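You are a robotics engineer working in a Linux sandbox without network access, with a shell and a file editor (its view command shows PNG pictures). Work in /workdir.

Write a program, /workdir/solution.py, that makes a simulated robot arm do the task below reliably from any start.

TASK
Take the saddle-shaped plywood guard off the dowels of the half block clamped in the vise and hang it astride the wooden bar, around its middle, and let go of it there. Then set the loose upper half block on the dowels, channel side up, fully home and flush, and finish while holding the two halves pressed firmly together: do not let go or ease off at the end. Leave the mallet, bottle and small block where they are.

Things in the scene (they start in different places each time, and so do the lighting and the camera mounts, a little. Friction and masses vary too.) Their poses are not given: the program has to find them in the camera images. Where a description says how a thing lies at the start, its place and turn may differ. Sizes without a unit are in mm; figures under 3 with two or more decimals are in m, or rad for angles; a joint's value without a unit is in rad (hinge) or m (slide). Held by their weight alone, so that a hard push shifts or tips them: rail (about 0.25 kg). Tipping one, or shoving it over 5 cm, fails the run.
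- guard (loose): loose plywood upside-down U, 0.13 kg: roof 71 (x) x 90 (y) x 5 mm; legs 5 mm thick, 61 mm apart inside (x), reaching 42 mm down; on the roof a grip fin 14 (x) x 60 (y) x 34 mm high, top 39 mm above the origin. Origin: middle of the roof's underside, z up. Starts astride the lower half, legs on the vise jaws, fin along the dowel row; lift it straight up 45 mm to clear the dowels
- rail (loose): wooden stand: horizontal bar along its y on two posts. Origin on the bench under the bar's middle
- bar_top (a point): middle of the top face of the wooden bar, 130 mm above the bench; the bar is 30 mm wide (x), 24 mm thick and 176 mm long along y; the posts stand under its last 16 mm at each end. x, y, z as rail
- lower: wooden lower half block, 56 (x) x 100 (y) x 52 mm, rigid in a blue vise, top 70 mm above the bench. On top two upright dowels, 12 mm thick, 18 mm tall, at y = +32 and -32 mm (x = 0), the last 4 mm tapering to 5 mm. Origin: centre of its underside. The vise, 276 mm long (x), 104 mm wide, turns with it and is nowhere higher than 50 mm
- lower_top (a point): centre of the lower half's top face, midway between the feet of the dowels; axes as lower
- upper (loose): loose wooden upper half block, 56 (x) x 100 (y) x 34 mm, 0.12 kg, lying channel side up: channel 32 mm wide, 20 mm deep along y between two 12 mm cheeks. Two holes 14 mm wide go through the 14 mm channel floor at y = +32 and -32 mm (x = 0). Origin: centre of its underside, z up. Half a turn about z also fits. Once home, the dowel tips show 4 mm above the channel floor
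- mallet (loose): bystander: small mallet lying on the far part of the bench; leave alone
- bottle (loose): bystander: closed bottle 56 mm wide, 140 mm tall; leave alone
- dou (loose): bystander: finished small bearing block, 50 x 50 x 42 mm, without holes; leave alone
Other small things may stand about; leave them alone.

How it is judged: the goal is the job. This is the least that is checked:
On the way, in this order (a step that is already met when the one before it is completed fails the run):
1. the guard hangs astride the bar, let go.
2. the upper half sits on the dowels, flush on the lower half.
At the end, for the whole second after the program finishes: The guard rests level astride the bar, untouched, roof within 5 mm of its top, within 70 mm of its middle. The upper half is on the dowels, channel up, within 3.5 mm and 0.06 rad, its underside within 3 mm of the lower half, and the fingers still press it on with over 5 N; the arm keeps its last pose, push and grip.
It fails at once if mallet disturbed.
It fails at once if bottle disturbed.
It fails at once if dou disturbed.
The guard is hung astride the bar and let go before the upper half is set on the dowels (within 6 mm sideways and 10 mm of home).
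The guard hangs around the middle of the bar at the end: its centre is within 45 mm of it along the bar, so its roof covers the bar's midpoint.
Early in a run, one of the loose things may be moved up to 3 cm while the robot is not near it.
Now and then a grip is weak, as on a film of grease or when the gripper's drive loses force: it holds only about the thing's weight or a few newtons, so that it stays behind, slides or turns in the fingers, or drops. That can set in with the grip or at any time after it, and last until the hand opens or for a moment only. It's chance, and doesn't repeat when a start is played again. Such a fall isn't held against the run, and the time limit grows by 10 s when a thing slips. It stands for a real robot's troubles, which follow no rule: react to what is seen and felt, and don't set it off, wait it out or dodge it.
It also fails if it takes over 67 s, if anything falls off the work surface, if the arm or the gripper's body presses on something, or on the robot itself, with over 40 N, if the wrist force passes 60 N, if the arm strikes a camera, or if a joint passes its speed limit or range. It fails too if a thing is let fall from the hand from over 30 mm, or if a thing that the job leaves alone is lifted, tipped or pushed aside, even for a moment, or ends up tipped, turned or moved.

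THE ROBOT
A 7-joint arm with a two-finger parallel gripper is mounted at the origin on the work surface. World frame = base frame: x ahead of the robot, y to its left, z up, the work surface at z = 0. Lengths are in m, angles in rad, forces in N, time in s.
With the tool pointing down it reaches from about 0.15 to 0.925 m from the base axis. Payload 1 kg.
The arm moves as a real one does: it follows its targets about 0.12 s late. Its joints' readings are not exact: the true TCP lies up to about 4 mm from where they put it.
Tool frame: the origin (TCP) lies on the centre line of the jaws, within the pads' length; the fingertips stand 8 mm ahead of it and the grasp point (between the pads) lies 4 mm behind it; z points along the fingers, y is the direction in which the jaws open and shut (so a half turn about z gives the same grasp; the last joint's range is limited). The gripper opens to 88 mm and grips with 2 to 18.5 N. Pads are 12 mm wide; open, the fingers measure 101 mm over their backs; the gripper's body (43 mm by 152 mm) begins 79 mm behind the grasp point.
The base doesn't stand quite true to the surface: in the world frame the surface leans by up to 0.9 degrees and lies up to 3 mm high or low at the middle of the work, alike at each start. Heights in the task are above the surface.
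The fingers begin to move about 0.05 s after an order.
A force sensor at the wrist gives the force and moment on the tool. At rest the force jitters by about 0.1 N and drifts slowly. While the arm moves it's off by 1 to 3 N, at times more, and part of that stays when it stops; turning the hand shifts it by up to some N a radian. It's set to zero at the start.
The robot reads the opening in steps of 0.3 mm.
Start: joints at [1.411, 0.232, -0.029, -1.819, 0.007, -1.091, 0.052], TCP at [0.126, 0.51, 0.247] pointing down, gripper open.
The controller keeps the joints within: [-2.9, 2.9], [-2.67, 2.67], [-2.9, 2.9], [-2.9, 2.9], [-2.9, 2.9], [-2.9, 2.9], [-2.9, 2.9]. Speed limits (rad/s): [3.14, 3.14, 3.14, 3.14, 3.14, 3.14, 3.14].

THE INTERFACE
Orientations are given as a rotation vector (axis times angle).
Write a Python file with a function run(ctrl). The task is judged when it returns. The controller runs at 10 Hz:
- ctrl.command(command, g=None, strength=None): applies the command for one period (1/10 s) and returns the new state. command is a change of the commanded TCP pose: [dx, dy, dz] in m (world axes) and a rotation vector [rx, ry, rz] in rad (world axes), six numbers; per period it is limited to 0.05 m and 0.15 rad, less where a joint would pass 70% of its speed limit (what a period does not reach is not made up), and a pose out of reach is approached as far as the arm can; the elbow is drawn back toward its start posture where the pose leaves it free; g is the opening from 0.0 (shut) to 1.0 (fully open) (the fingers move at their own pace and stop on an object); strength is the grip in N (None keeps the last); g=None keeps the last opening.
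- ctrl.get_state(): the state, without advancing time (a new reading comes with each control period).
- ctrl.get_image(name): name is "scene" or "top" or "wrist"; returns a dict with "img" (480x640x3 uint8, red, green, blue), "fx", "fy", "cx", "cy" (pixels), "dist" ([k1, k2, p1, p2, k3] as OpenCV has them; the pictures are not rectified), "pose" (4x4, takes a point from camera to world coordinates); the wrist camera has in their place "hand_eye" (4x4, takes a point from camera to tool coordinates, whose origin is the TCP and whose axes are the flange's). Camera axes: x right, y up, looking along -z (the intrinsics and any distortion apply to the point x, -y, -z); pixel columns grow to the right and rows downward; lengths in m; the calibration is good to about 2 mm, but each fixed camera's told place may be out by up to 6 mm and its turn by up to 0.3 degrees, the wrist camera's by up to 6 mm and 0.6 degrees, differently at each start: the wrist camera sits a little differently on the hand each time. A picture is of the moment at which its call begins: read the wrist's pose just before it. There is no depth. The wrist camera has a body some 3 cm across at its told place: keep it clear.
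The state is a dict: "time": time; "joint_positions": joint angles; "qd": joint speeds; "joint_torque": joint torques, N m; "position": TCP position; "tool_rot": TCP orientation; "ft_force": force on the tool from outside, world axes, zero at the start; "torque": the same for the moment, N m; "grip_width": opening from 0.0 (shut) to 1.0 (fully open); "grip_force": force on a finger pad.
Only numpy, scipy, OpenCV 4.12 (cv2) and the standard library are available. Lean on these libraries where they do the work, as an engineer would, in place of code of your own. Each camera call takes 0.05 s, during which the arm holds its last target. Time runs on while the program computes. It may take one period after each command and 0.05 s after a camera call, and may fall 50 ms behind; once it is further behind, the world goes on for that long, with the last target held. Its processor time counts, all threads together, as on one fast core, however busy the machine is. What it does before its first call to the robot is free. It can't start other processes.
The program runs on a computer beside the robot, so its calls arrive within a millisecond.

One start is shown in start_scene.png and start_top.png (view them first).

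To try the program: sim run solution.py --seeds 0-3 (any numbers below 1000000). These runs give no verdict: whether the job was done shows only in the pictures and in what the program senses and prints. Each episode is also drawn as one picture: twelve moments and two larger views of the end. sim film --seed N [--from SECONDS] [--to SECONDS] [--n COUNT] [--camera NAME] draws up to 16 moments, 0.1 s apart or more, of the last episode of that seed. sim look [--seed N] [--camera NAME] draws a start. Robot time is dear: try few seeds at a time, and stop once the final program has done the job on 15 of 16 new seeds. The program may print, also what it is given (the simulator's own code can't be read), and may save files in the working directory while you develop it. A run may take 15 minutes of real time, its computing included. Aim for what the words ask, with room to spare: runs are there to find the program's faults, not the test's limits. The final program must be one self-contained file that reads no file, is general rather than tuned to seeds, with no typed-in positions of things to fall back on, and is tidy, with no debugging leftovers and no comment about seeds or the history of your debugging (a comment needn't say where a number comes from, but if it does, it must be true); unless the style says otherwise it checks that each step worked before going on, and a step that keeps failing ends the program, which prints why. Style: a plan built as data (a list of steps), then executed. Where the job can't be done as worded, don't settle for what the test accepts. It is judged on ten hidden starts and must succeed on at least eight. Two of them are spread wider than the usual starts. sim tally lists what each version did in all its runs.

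View /workdir/start_scene.png

View /workdir/start_top.png

```bash
cd /workdir; ls -la; sim --help; nproc; python3 -c "import sys;print(sys.version)"; pip list 2>/dev/null
```

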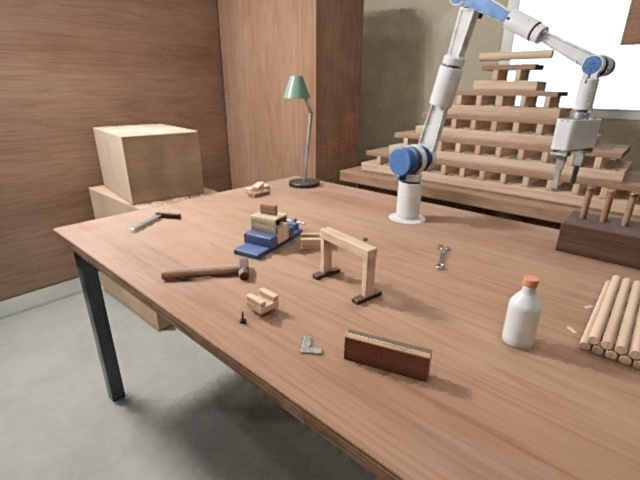

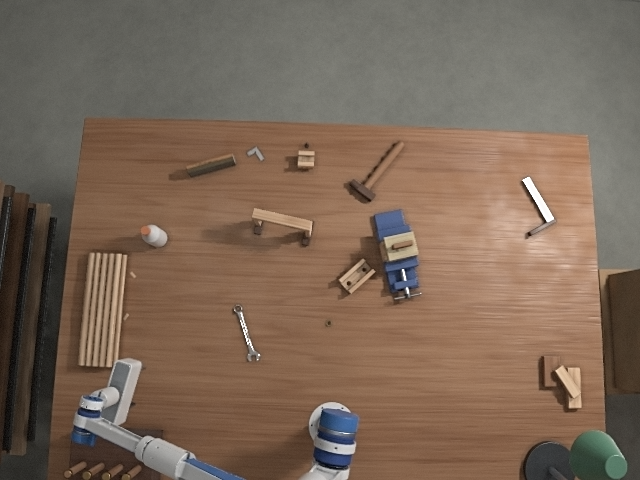

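```text
total 788
drwxr-xr-x  3 agent agent   4096 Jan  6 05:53 .
drwxr-xr-x 23 root  root    4096 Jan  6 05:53 ..
drwxr-xr-x  2 agent agent   4096 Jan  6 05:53 pics
-rw-r--r--  1 agent agent 407790 Jan  1  1970 start_scene.png
-rw-r--r--  1 agent agent 382361 Jan  1  1970 start_top.png
usage: sim [-h] {run,look,film,tally} ...

positional arguments:
  {run,look,film,tally}

options:
  -h, --help            show this help message and exit
4
3.13.15 (main, Aug  5 2026, 12:25:43) [GCC 15.3.0]
```

```bash
cd /workdir; sim run --help; sim look --help; sim film --help; sim tally; ls pics; python3 -c "import matplotlib" ; python3 -c "import scipy,numpy;print(scipy.__version__,numpy.__version__)"
```

```bash
cd /workdir; for s in 1 2 3 4 5 6 7 8; do sim look --seed $s --camera top; done; ls pics
```

```text
usage: sim run [-h] [--seeds SEEDS] [--film] program

positional arguments:
  program

options:
  -h, --help     show this help message and exit
  --seeds SEEDS
  --film
usage: sim look [-h] [--seed SEED] [--camera CAMERA]

options:
  -h, --help       show this help message and exit
  --seed SEED
  --camera CAMERA
usage: sim film [-h] [--seed SEED] [--from START] [--to STOP] [--n N]
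                [--camera CAMERA]

options:
  -h, --help       show this help message and exit
  --seed SEED
  --from START
  --to STOP
  --n N
  --camera CAMERA
no runs yet
1.16.1 2.3.5
Traceback (most recent call last):
  File "<string>", line 1, in <module>
    import matplotlib
ModuleNotFoundError: No module named 'matplotlib'
```

```text
picture: /workdir/pics/look_1.png
picture: /workdir/pics/look_2.png
picture: /workdir/pics/look_3.png
picture: /workdir/pics/look_4.png
picture: /workdir/pics/look_5.png
picture: /workdir/pics/look_6.png
picture: /workdir/pics/look_7.png
picture: /workdir/pics/look_8.png
look_1.png
look_2.png
look_3.png
look_4.png
look_5.png
look_6.png
look_7.png
look_8.png
```

```bash
cd /workdir; python3 -c "
import cv2,numpy as np
ims=[cv2.imread(f'pics/look_{i}.png') for i in range(1,9)]
print(ims[0].shape)
ims=[i[90:480,40:620] for i in ims]
cv2.imwrite('pics/m.png',np.vstack([np.hstack(ims[i:i+2]) for i in range(0,8,2)]))"
```

View /workdir/pics/m.png

```text
(480, 640, 3)
```

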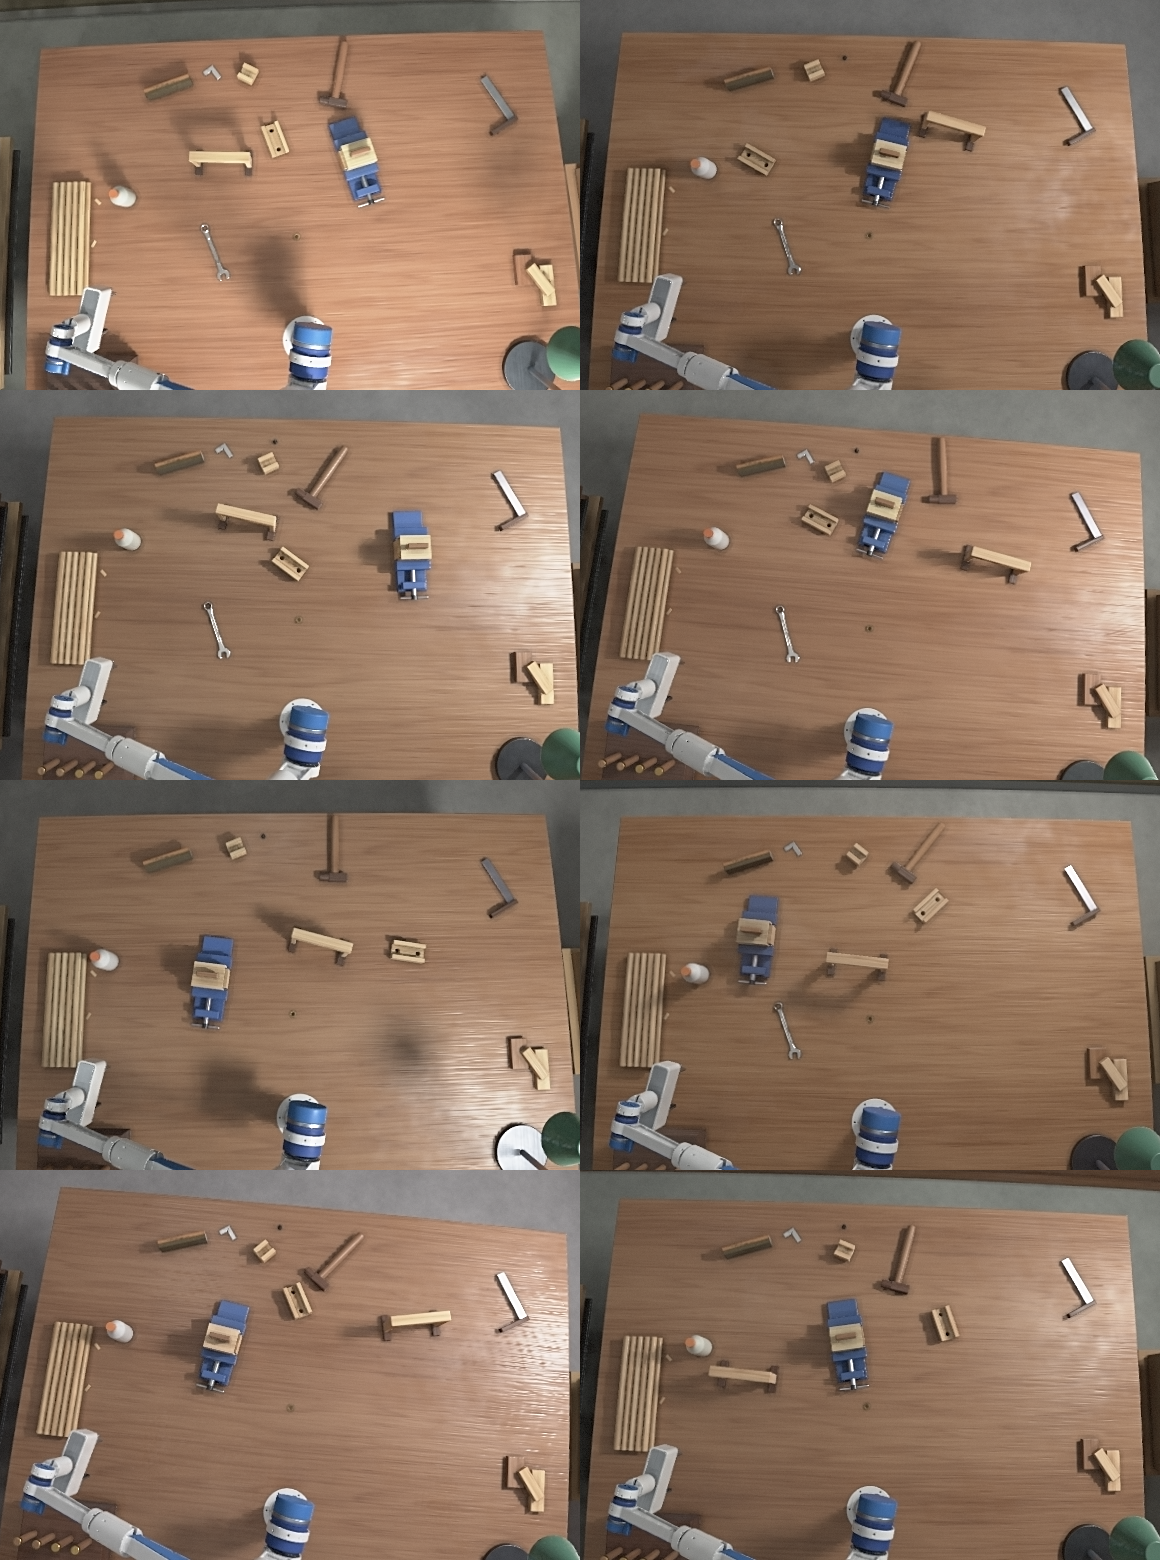

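```bash
cd /workdir; mkdir -p dev data; cat > dev/probe.py <<'E'
import numpy as np, pickle, cv2
from scipy.spatial.transform import Rotation as R
np.set_printoptions(precision=4,suppress=True,linewidth=160)
def run(ctrl):
    s=ctrl.get_state(); print(s)
    out={}
    for n in ['scene','top','wrist']:
        d=ctrl.get_image(n); out[n]=d
        print(n,{k:v for k,v in d.items() if k!='img'})
    out['s']=s
    pickle.dump(out,open('data/probe.pkl','wb'))
    cv2.imwrite('pics/w0.png',out['wrist']['img'][...,::-1])
E
sim run dev/probe.py --seeds 1
```

View /workdir/pics/w0.png

```text
seed 1: ran (1.45 s)
  peaks (forces smoothed over 0.04 s; joint_speed as a share of its limit): {'wrist_N': 0.01, 'joint_speed': 0.0}
  printed:
    {'time': 0.0, 'joint_positions': array([ 1.4115,  0.2322, -0.0286, -1.8194,  0.0076, -1.0909,  0.0521]), 'qd': array([-0.0011, -0.    ,  0.0013,  0.0018,  0.0004,  0.0003,  0.0006]), 'joint_torque': array([ -0.1533, -10.8308,  -0.4149,   6.6466,  -0.2088,   0.0375,   0.0272]), 'position': array([0.1261, 0.5096, 0.2461]), 'tool_rot': array([ 2.4737,  1.9359, -0.0012]), 'ft_force': array([0., 0., 0.]), 'torque': array([ 0.0049, -0.0112,  0.0033]), 'grip_force': 0.0, 'grip_width': 1.0014185201997277}
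    scene {'fx': 387.82068949319273, 'fy': 387.82068949319273, 'cx': 319.29499401593677, 'cy': 238.81081646396927, 'dist': array([-0.0047,  0.    ,  0.    ,  0.    ,  0.    ]), 'pose': array([[-0.6416, -0.2633,  0.7204,  1.2738],
           [ 0.7669, -0.2391,  0.5956,  0.6469],
           [ 0.0154,  0.9346,  0.3553,  0.4341],
           [ 0.    ,  0.    ,  0.    ,  1.    ]])}
    top {'fx': 508.63450151485847, 'fy': 508.63450151485847, 'cx': 322.29088223829353, 'cy': 229.64554925137506, 'dist': array([-0.0932,  0.    ,  0.    ,  0.    ,  0.    ]), 'pose': array([[-0.0372,  0.9818, -0.1861,  0.3008],
           [-0.9993, -0.0383, -0.002 ,  0.0547],
           [-0.0091,  0.1859,  0.9825,  1.57  ],
           [ 0.    ,  0.    ,  0.    ,  1.    ]])}
    wrist {'fx': 458.0793902571142, 'fy': 458.0793902571142, 'cx': 319.46955315984445, 'cy': 236.03672056969646, 'dist': array([-0.0945,  0.    ,  0.    ,  0.    ,  0.    ]), 'hand_eye': array([[ 0.0009,  0.967 ,  0.2547,  0.0672],
           [ 1.    , -0.0009, -0.0001, -0.0196],
           [ 0.0001,  0.2547, -0.967 , -0.1398],
           [ 0.    ,  0.    ,  0.    ,  1.    ]])}
1 run
```

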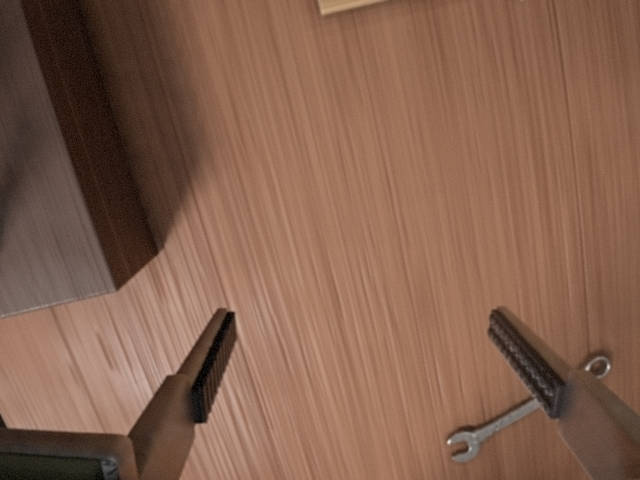

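```bash
cd /workdir; cat > dev/probe.py <<'E'
import numpy as np, pickle, glob
def run(ctrl):
    out={'s':ctrl.get_state()}
    for n in ['scene','top','wrist']:
        out[n]=ctrl.get_image(n)
    k=len(glob.glob('data/still_*.pkl'))
    import hashlib
    h=hashlib.md5(out['top']['pose'].tobytes()).hexdigest()[:6]
    pickle.dump(out,open(f'data/still_{h}.pkl','wb'))
    print(h,out['wrist']['hand_eye'][:3,3].round(4),round(out['wrist']['fx'],1),out['top']['pose'][:3,3].round(3),out['scene']['pose'][:3,3].round(3))
E
time sim run dev/probe.py --seeds 0-11 | grep -v -e peaks -e printed
```

```text
seed 0: ran (1.45 s)
    761912 [ 0.0672 -0.0196 -0.1398] 458.1 [0.318 0.044 1.549] [1.271 0.668 0.472]
seed 1: ran (1.45 s)
    83059e [ 0.0672 -0.0196 -0.1398] 458.1 [0.301 0.055 1.57 ] [1.274 0.647 0.434]
seed 2: ran (1.45 s)
    27efcf [ 0.0672 -0.0196 -0.1398] 458.1 [0.312 0.072 1.575] [1.291 0.674 0.458]
seed 3: ran (1.45 s)
    02ba64 [ 0.0672 -0.0196 -0.1398] 458.1 [0.325 0.055 1.576] [1.29  0.659 0.459]
seed 4: ran (1.45 s)
    f6b851 [ 0.0672 -0.0196 -0.1398] 458.1 [0.302 0.042 1.573] [1.287 0.684 0.459]
seed 5: ran (1.45 s)
    fa45df [ 0.0672 -0.0196 -0.1398] 458.1 [0.311 0.067 1.561] [1.278 0.656 0.458]
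seed 6: ran (1.45 s)
    88058b [ 0.0672 -0.0196 -0.1398] 458.1 [0.338 0.041 1.563] [1.273 0.662 0.465]
seed 7: ran (1.45 s)
    1d137b [ 0.0672 -0.0196 -0.1398] 458.1 [0.297 0.045 1.554] [1.265 0.651 0.434]
seed 8: ran (1.45 s)
    95e861 [ 0.0672 -0.0196 -0.1398] 458.1 [0.333 0.063 1.566] [1.304 0.667 0.433]
seed 9: ran (1.45 s)
    8fae32 [ 0.0672 -0.0196 -0.1398] 458.1 [0.311 0.054 1.575] [1.279 0.675 0.445]
seed 10: ran (1.45 s)
    20c83b [ 0.0672 -0.0196 -0.1398] 458.1 [0.338 0.045 1.58 ] [1.274 0.673 0.457]
seed 11: ran (1.45 s)
    78a2d5 [ 0.0672 -0.0196 -0.1398] 458.1 [0.308 0.047 1.581] [1.266 0.685 0.458]
12 run

real	0m14.888s
user	0m0.040s
sys	0m0.016s
```

```bash
cd /workdir; i=0; for h in 761912 83059e 27efcf 02ba64 f6b851 fa45df 88058b 1d137b 95e861 8fae32 20c83b 78a2d5; do mv data/still_$h.pkl data/still_$i.pkl; i=$((i+1)); done
python3 -c "
import cv2,numpy as np,pickle
D=[pickle.load(open(f'data/still_{i}.pkl','rb')) for i in range(12)]
rows=[]
for d in D[:6]:
    w=d['wrist']['img'][...,::-1]
    g=lambda a:cv2.resize((255*(a/255.)**.6).astype('uint8'),None,fx=3,fy=3,interpolation=cv2.INTER_CUBIC)
    rows.append(np.hstack([g(w[280:450,160:260]),g(w[280:450,470:600])]))
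cv2.imwrite('pics/m.png',np.vstack([np.hstack(rows[i:i+2]) for i in (0,2,4)]))
t=D[0]['top']['img'][...,::-1];s=D[0]['scene']['img'][...,::-1]
cv2.imwrite('pics/m2.png',np.vstack([cv2.resize(t[170:320,220:460],None,fx=5,fy=5,interpolation=cv2.INTER_CUBIC),cv2.resize(s[180:330,190:430],None,fx=5,fy=5,interpolation=cv2.INTER_CUBIC)]))
"
```

View /workdir/pics/m.png

View /workdir/pics/m2.png

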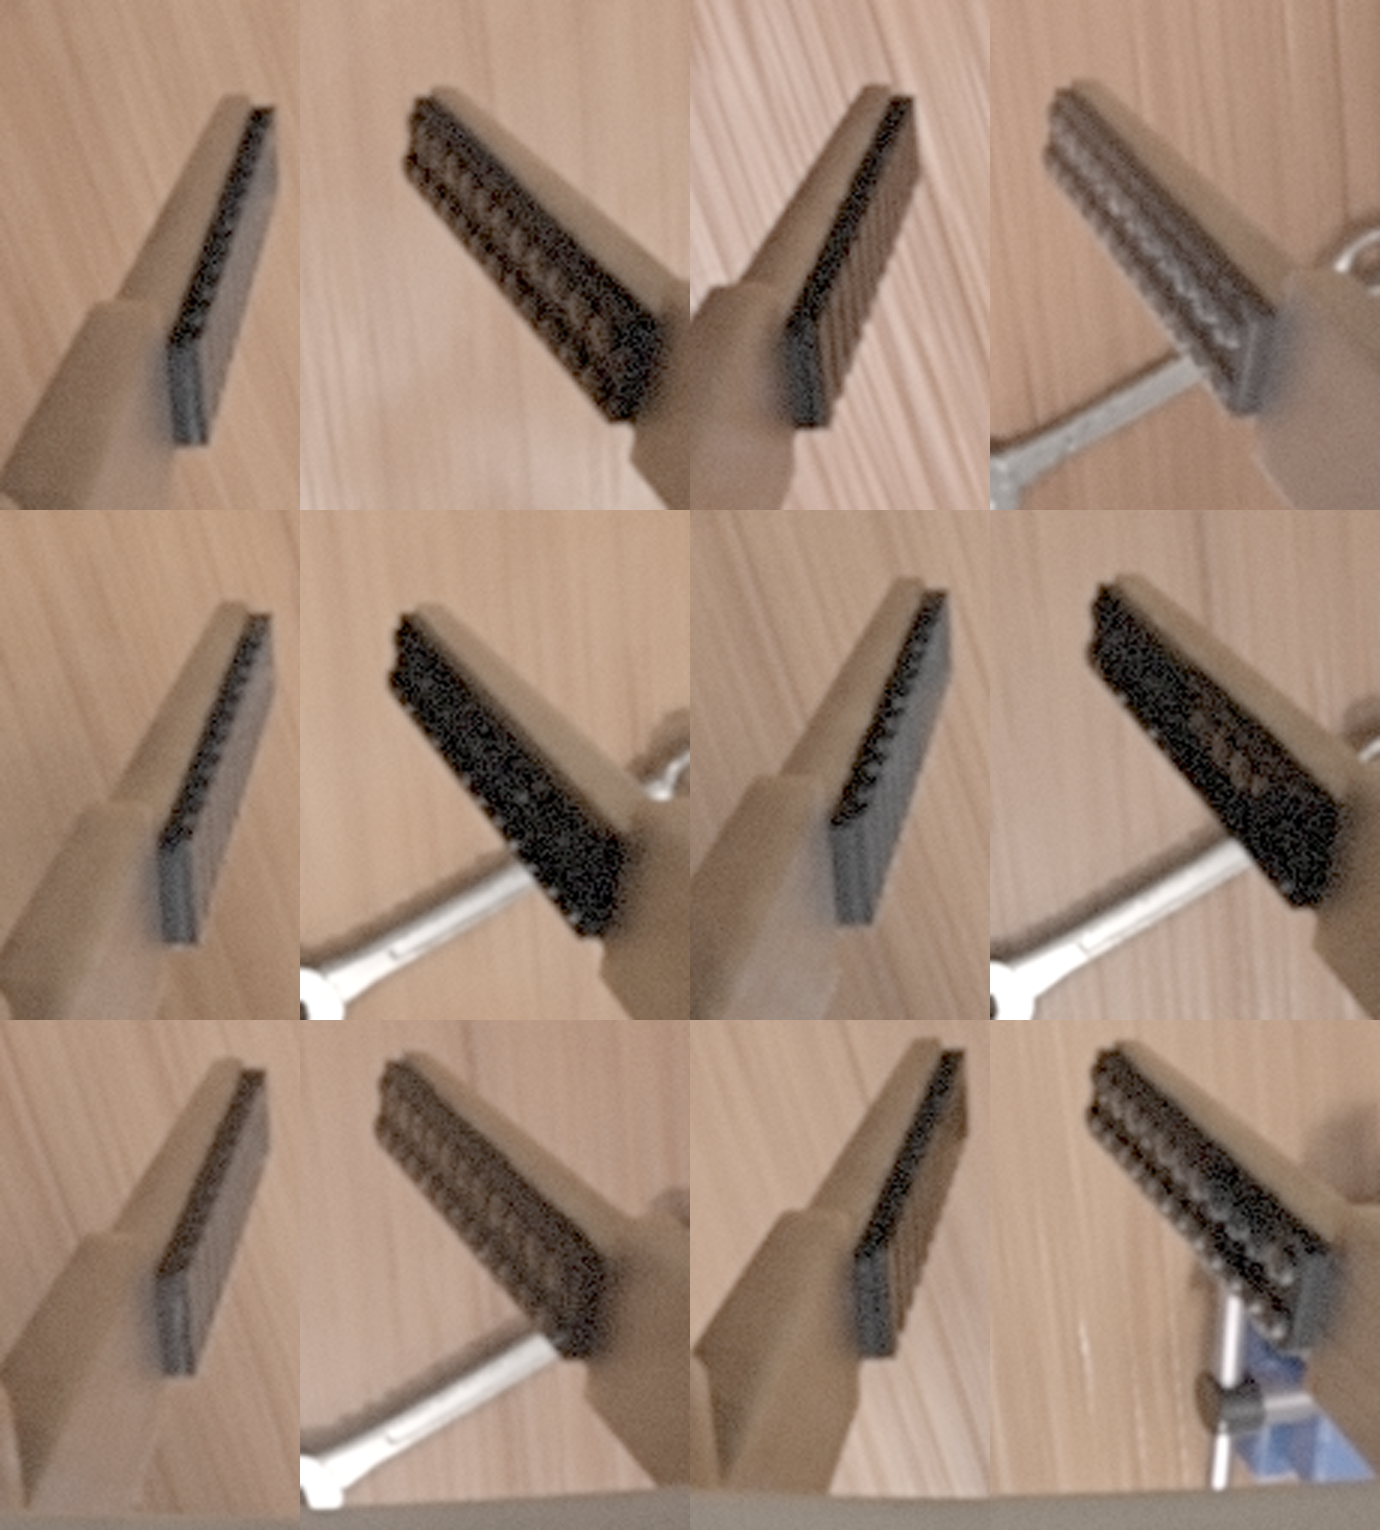

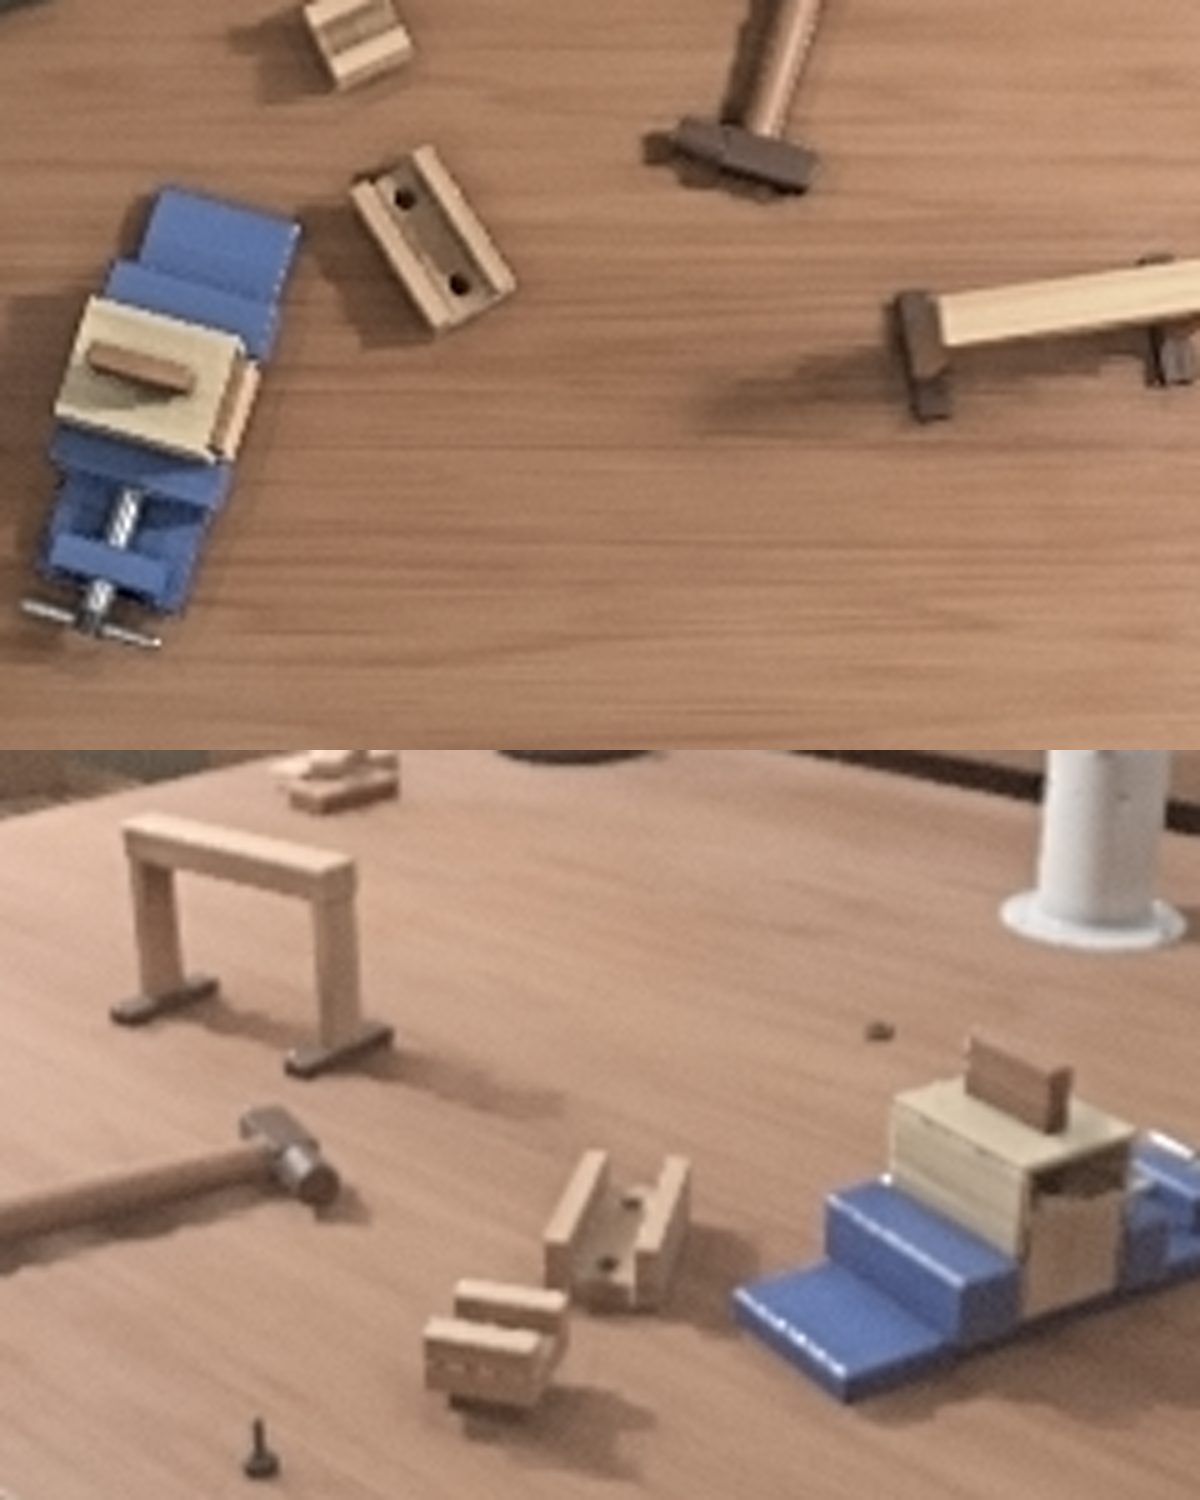

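```bash
cd /workdir; cat > dev/feat.py <<'E'
import cv2,numpy as np,pickle
D=[pickle.load(open(f'data/still_{i}.pkl','rb')) for i in range(12)]
rows=[]
for d in D[:12:2]:
    im=d['top']['img'][110:350,70:590]
    f=cv2.GaussianBlur(im.astype('f4'),(0,0),.7)
    L=np.log(f+4)
    r,g,b=L[...,0],L[...,1],L[...,2]
    rb=r-b; 
    y=(g-b)-0.45*(r-b)
    y-=np.median(y)
    l=g-np.log(cv2.medianBlur(im[...,1].copy(),61)+4.)
    v=lambda a:cv2.cvtColor(np.clip(a,0,255).astype('uint8'),cv2.COLOR_GRAY2BGR)
    rows.append(np.hstack([im[...,::-1],v(80+y*1500),v(128+l*200)]))
cv2.imwrite('pics/m.png',np.vstack(rows))
E
python3 dev/feat.py
```

View /workdir/pics/m.png

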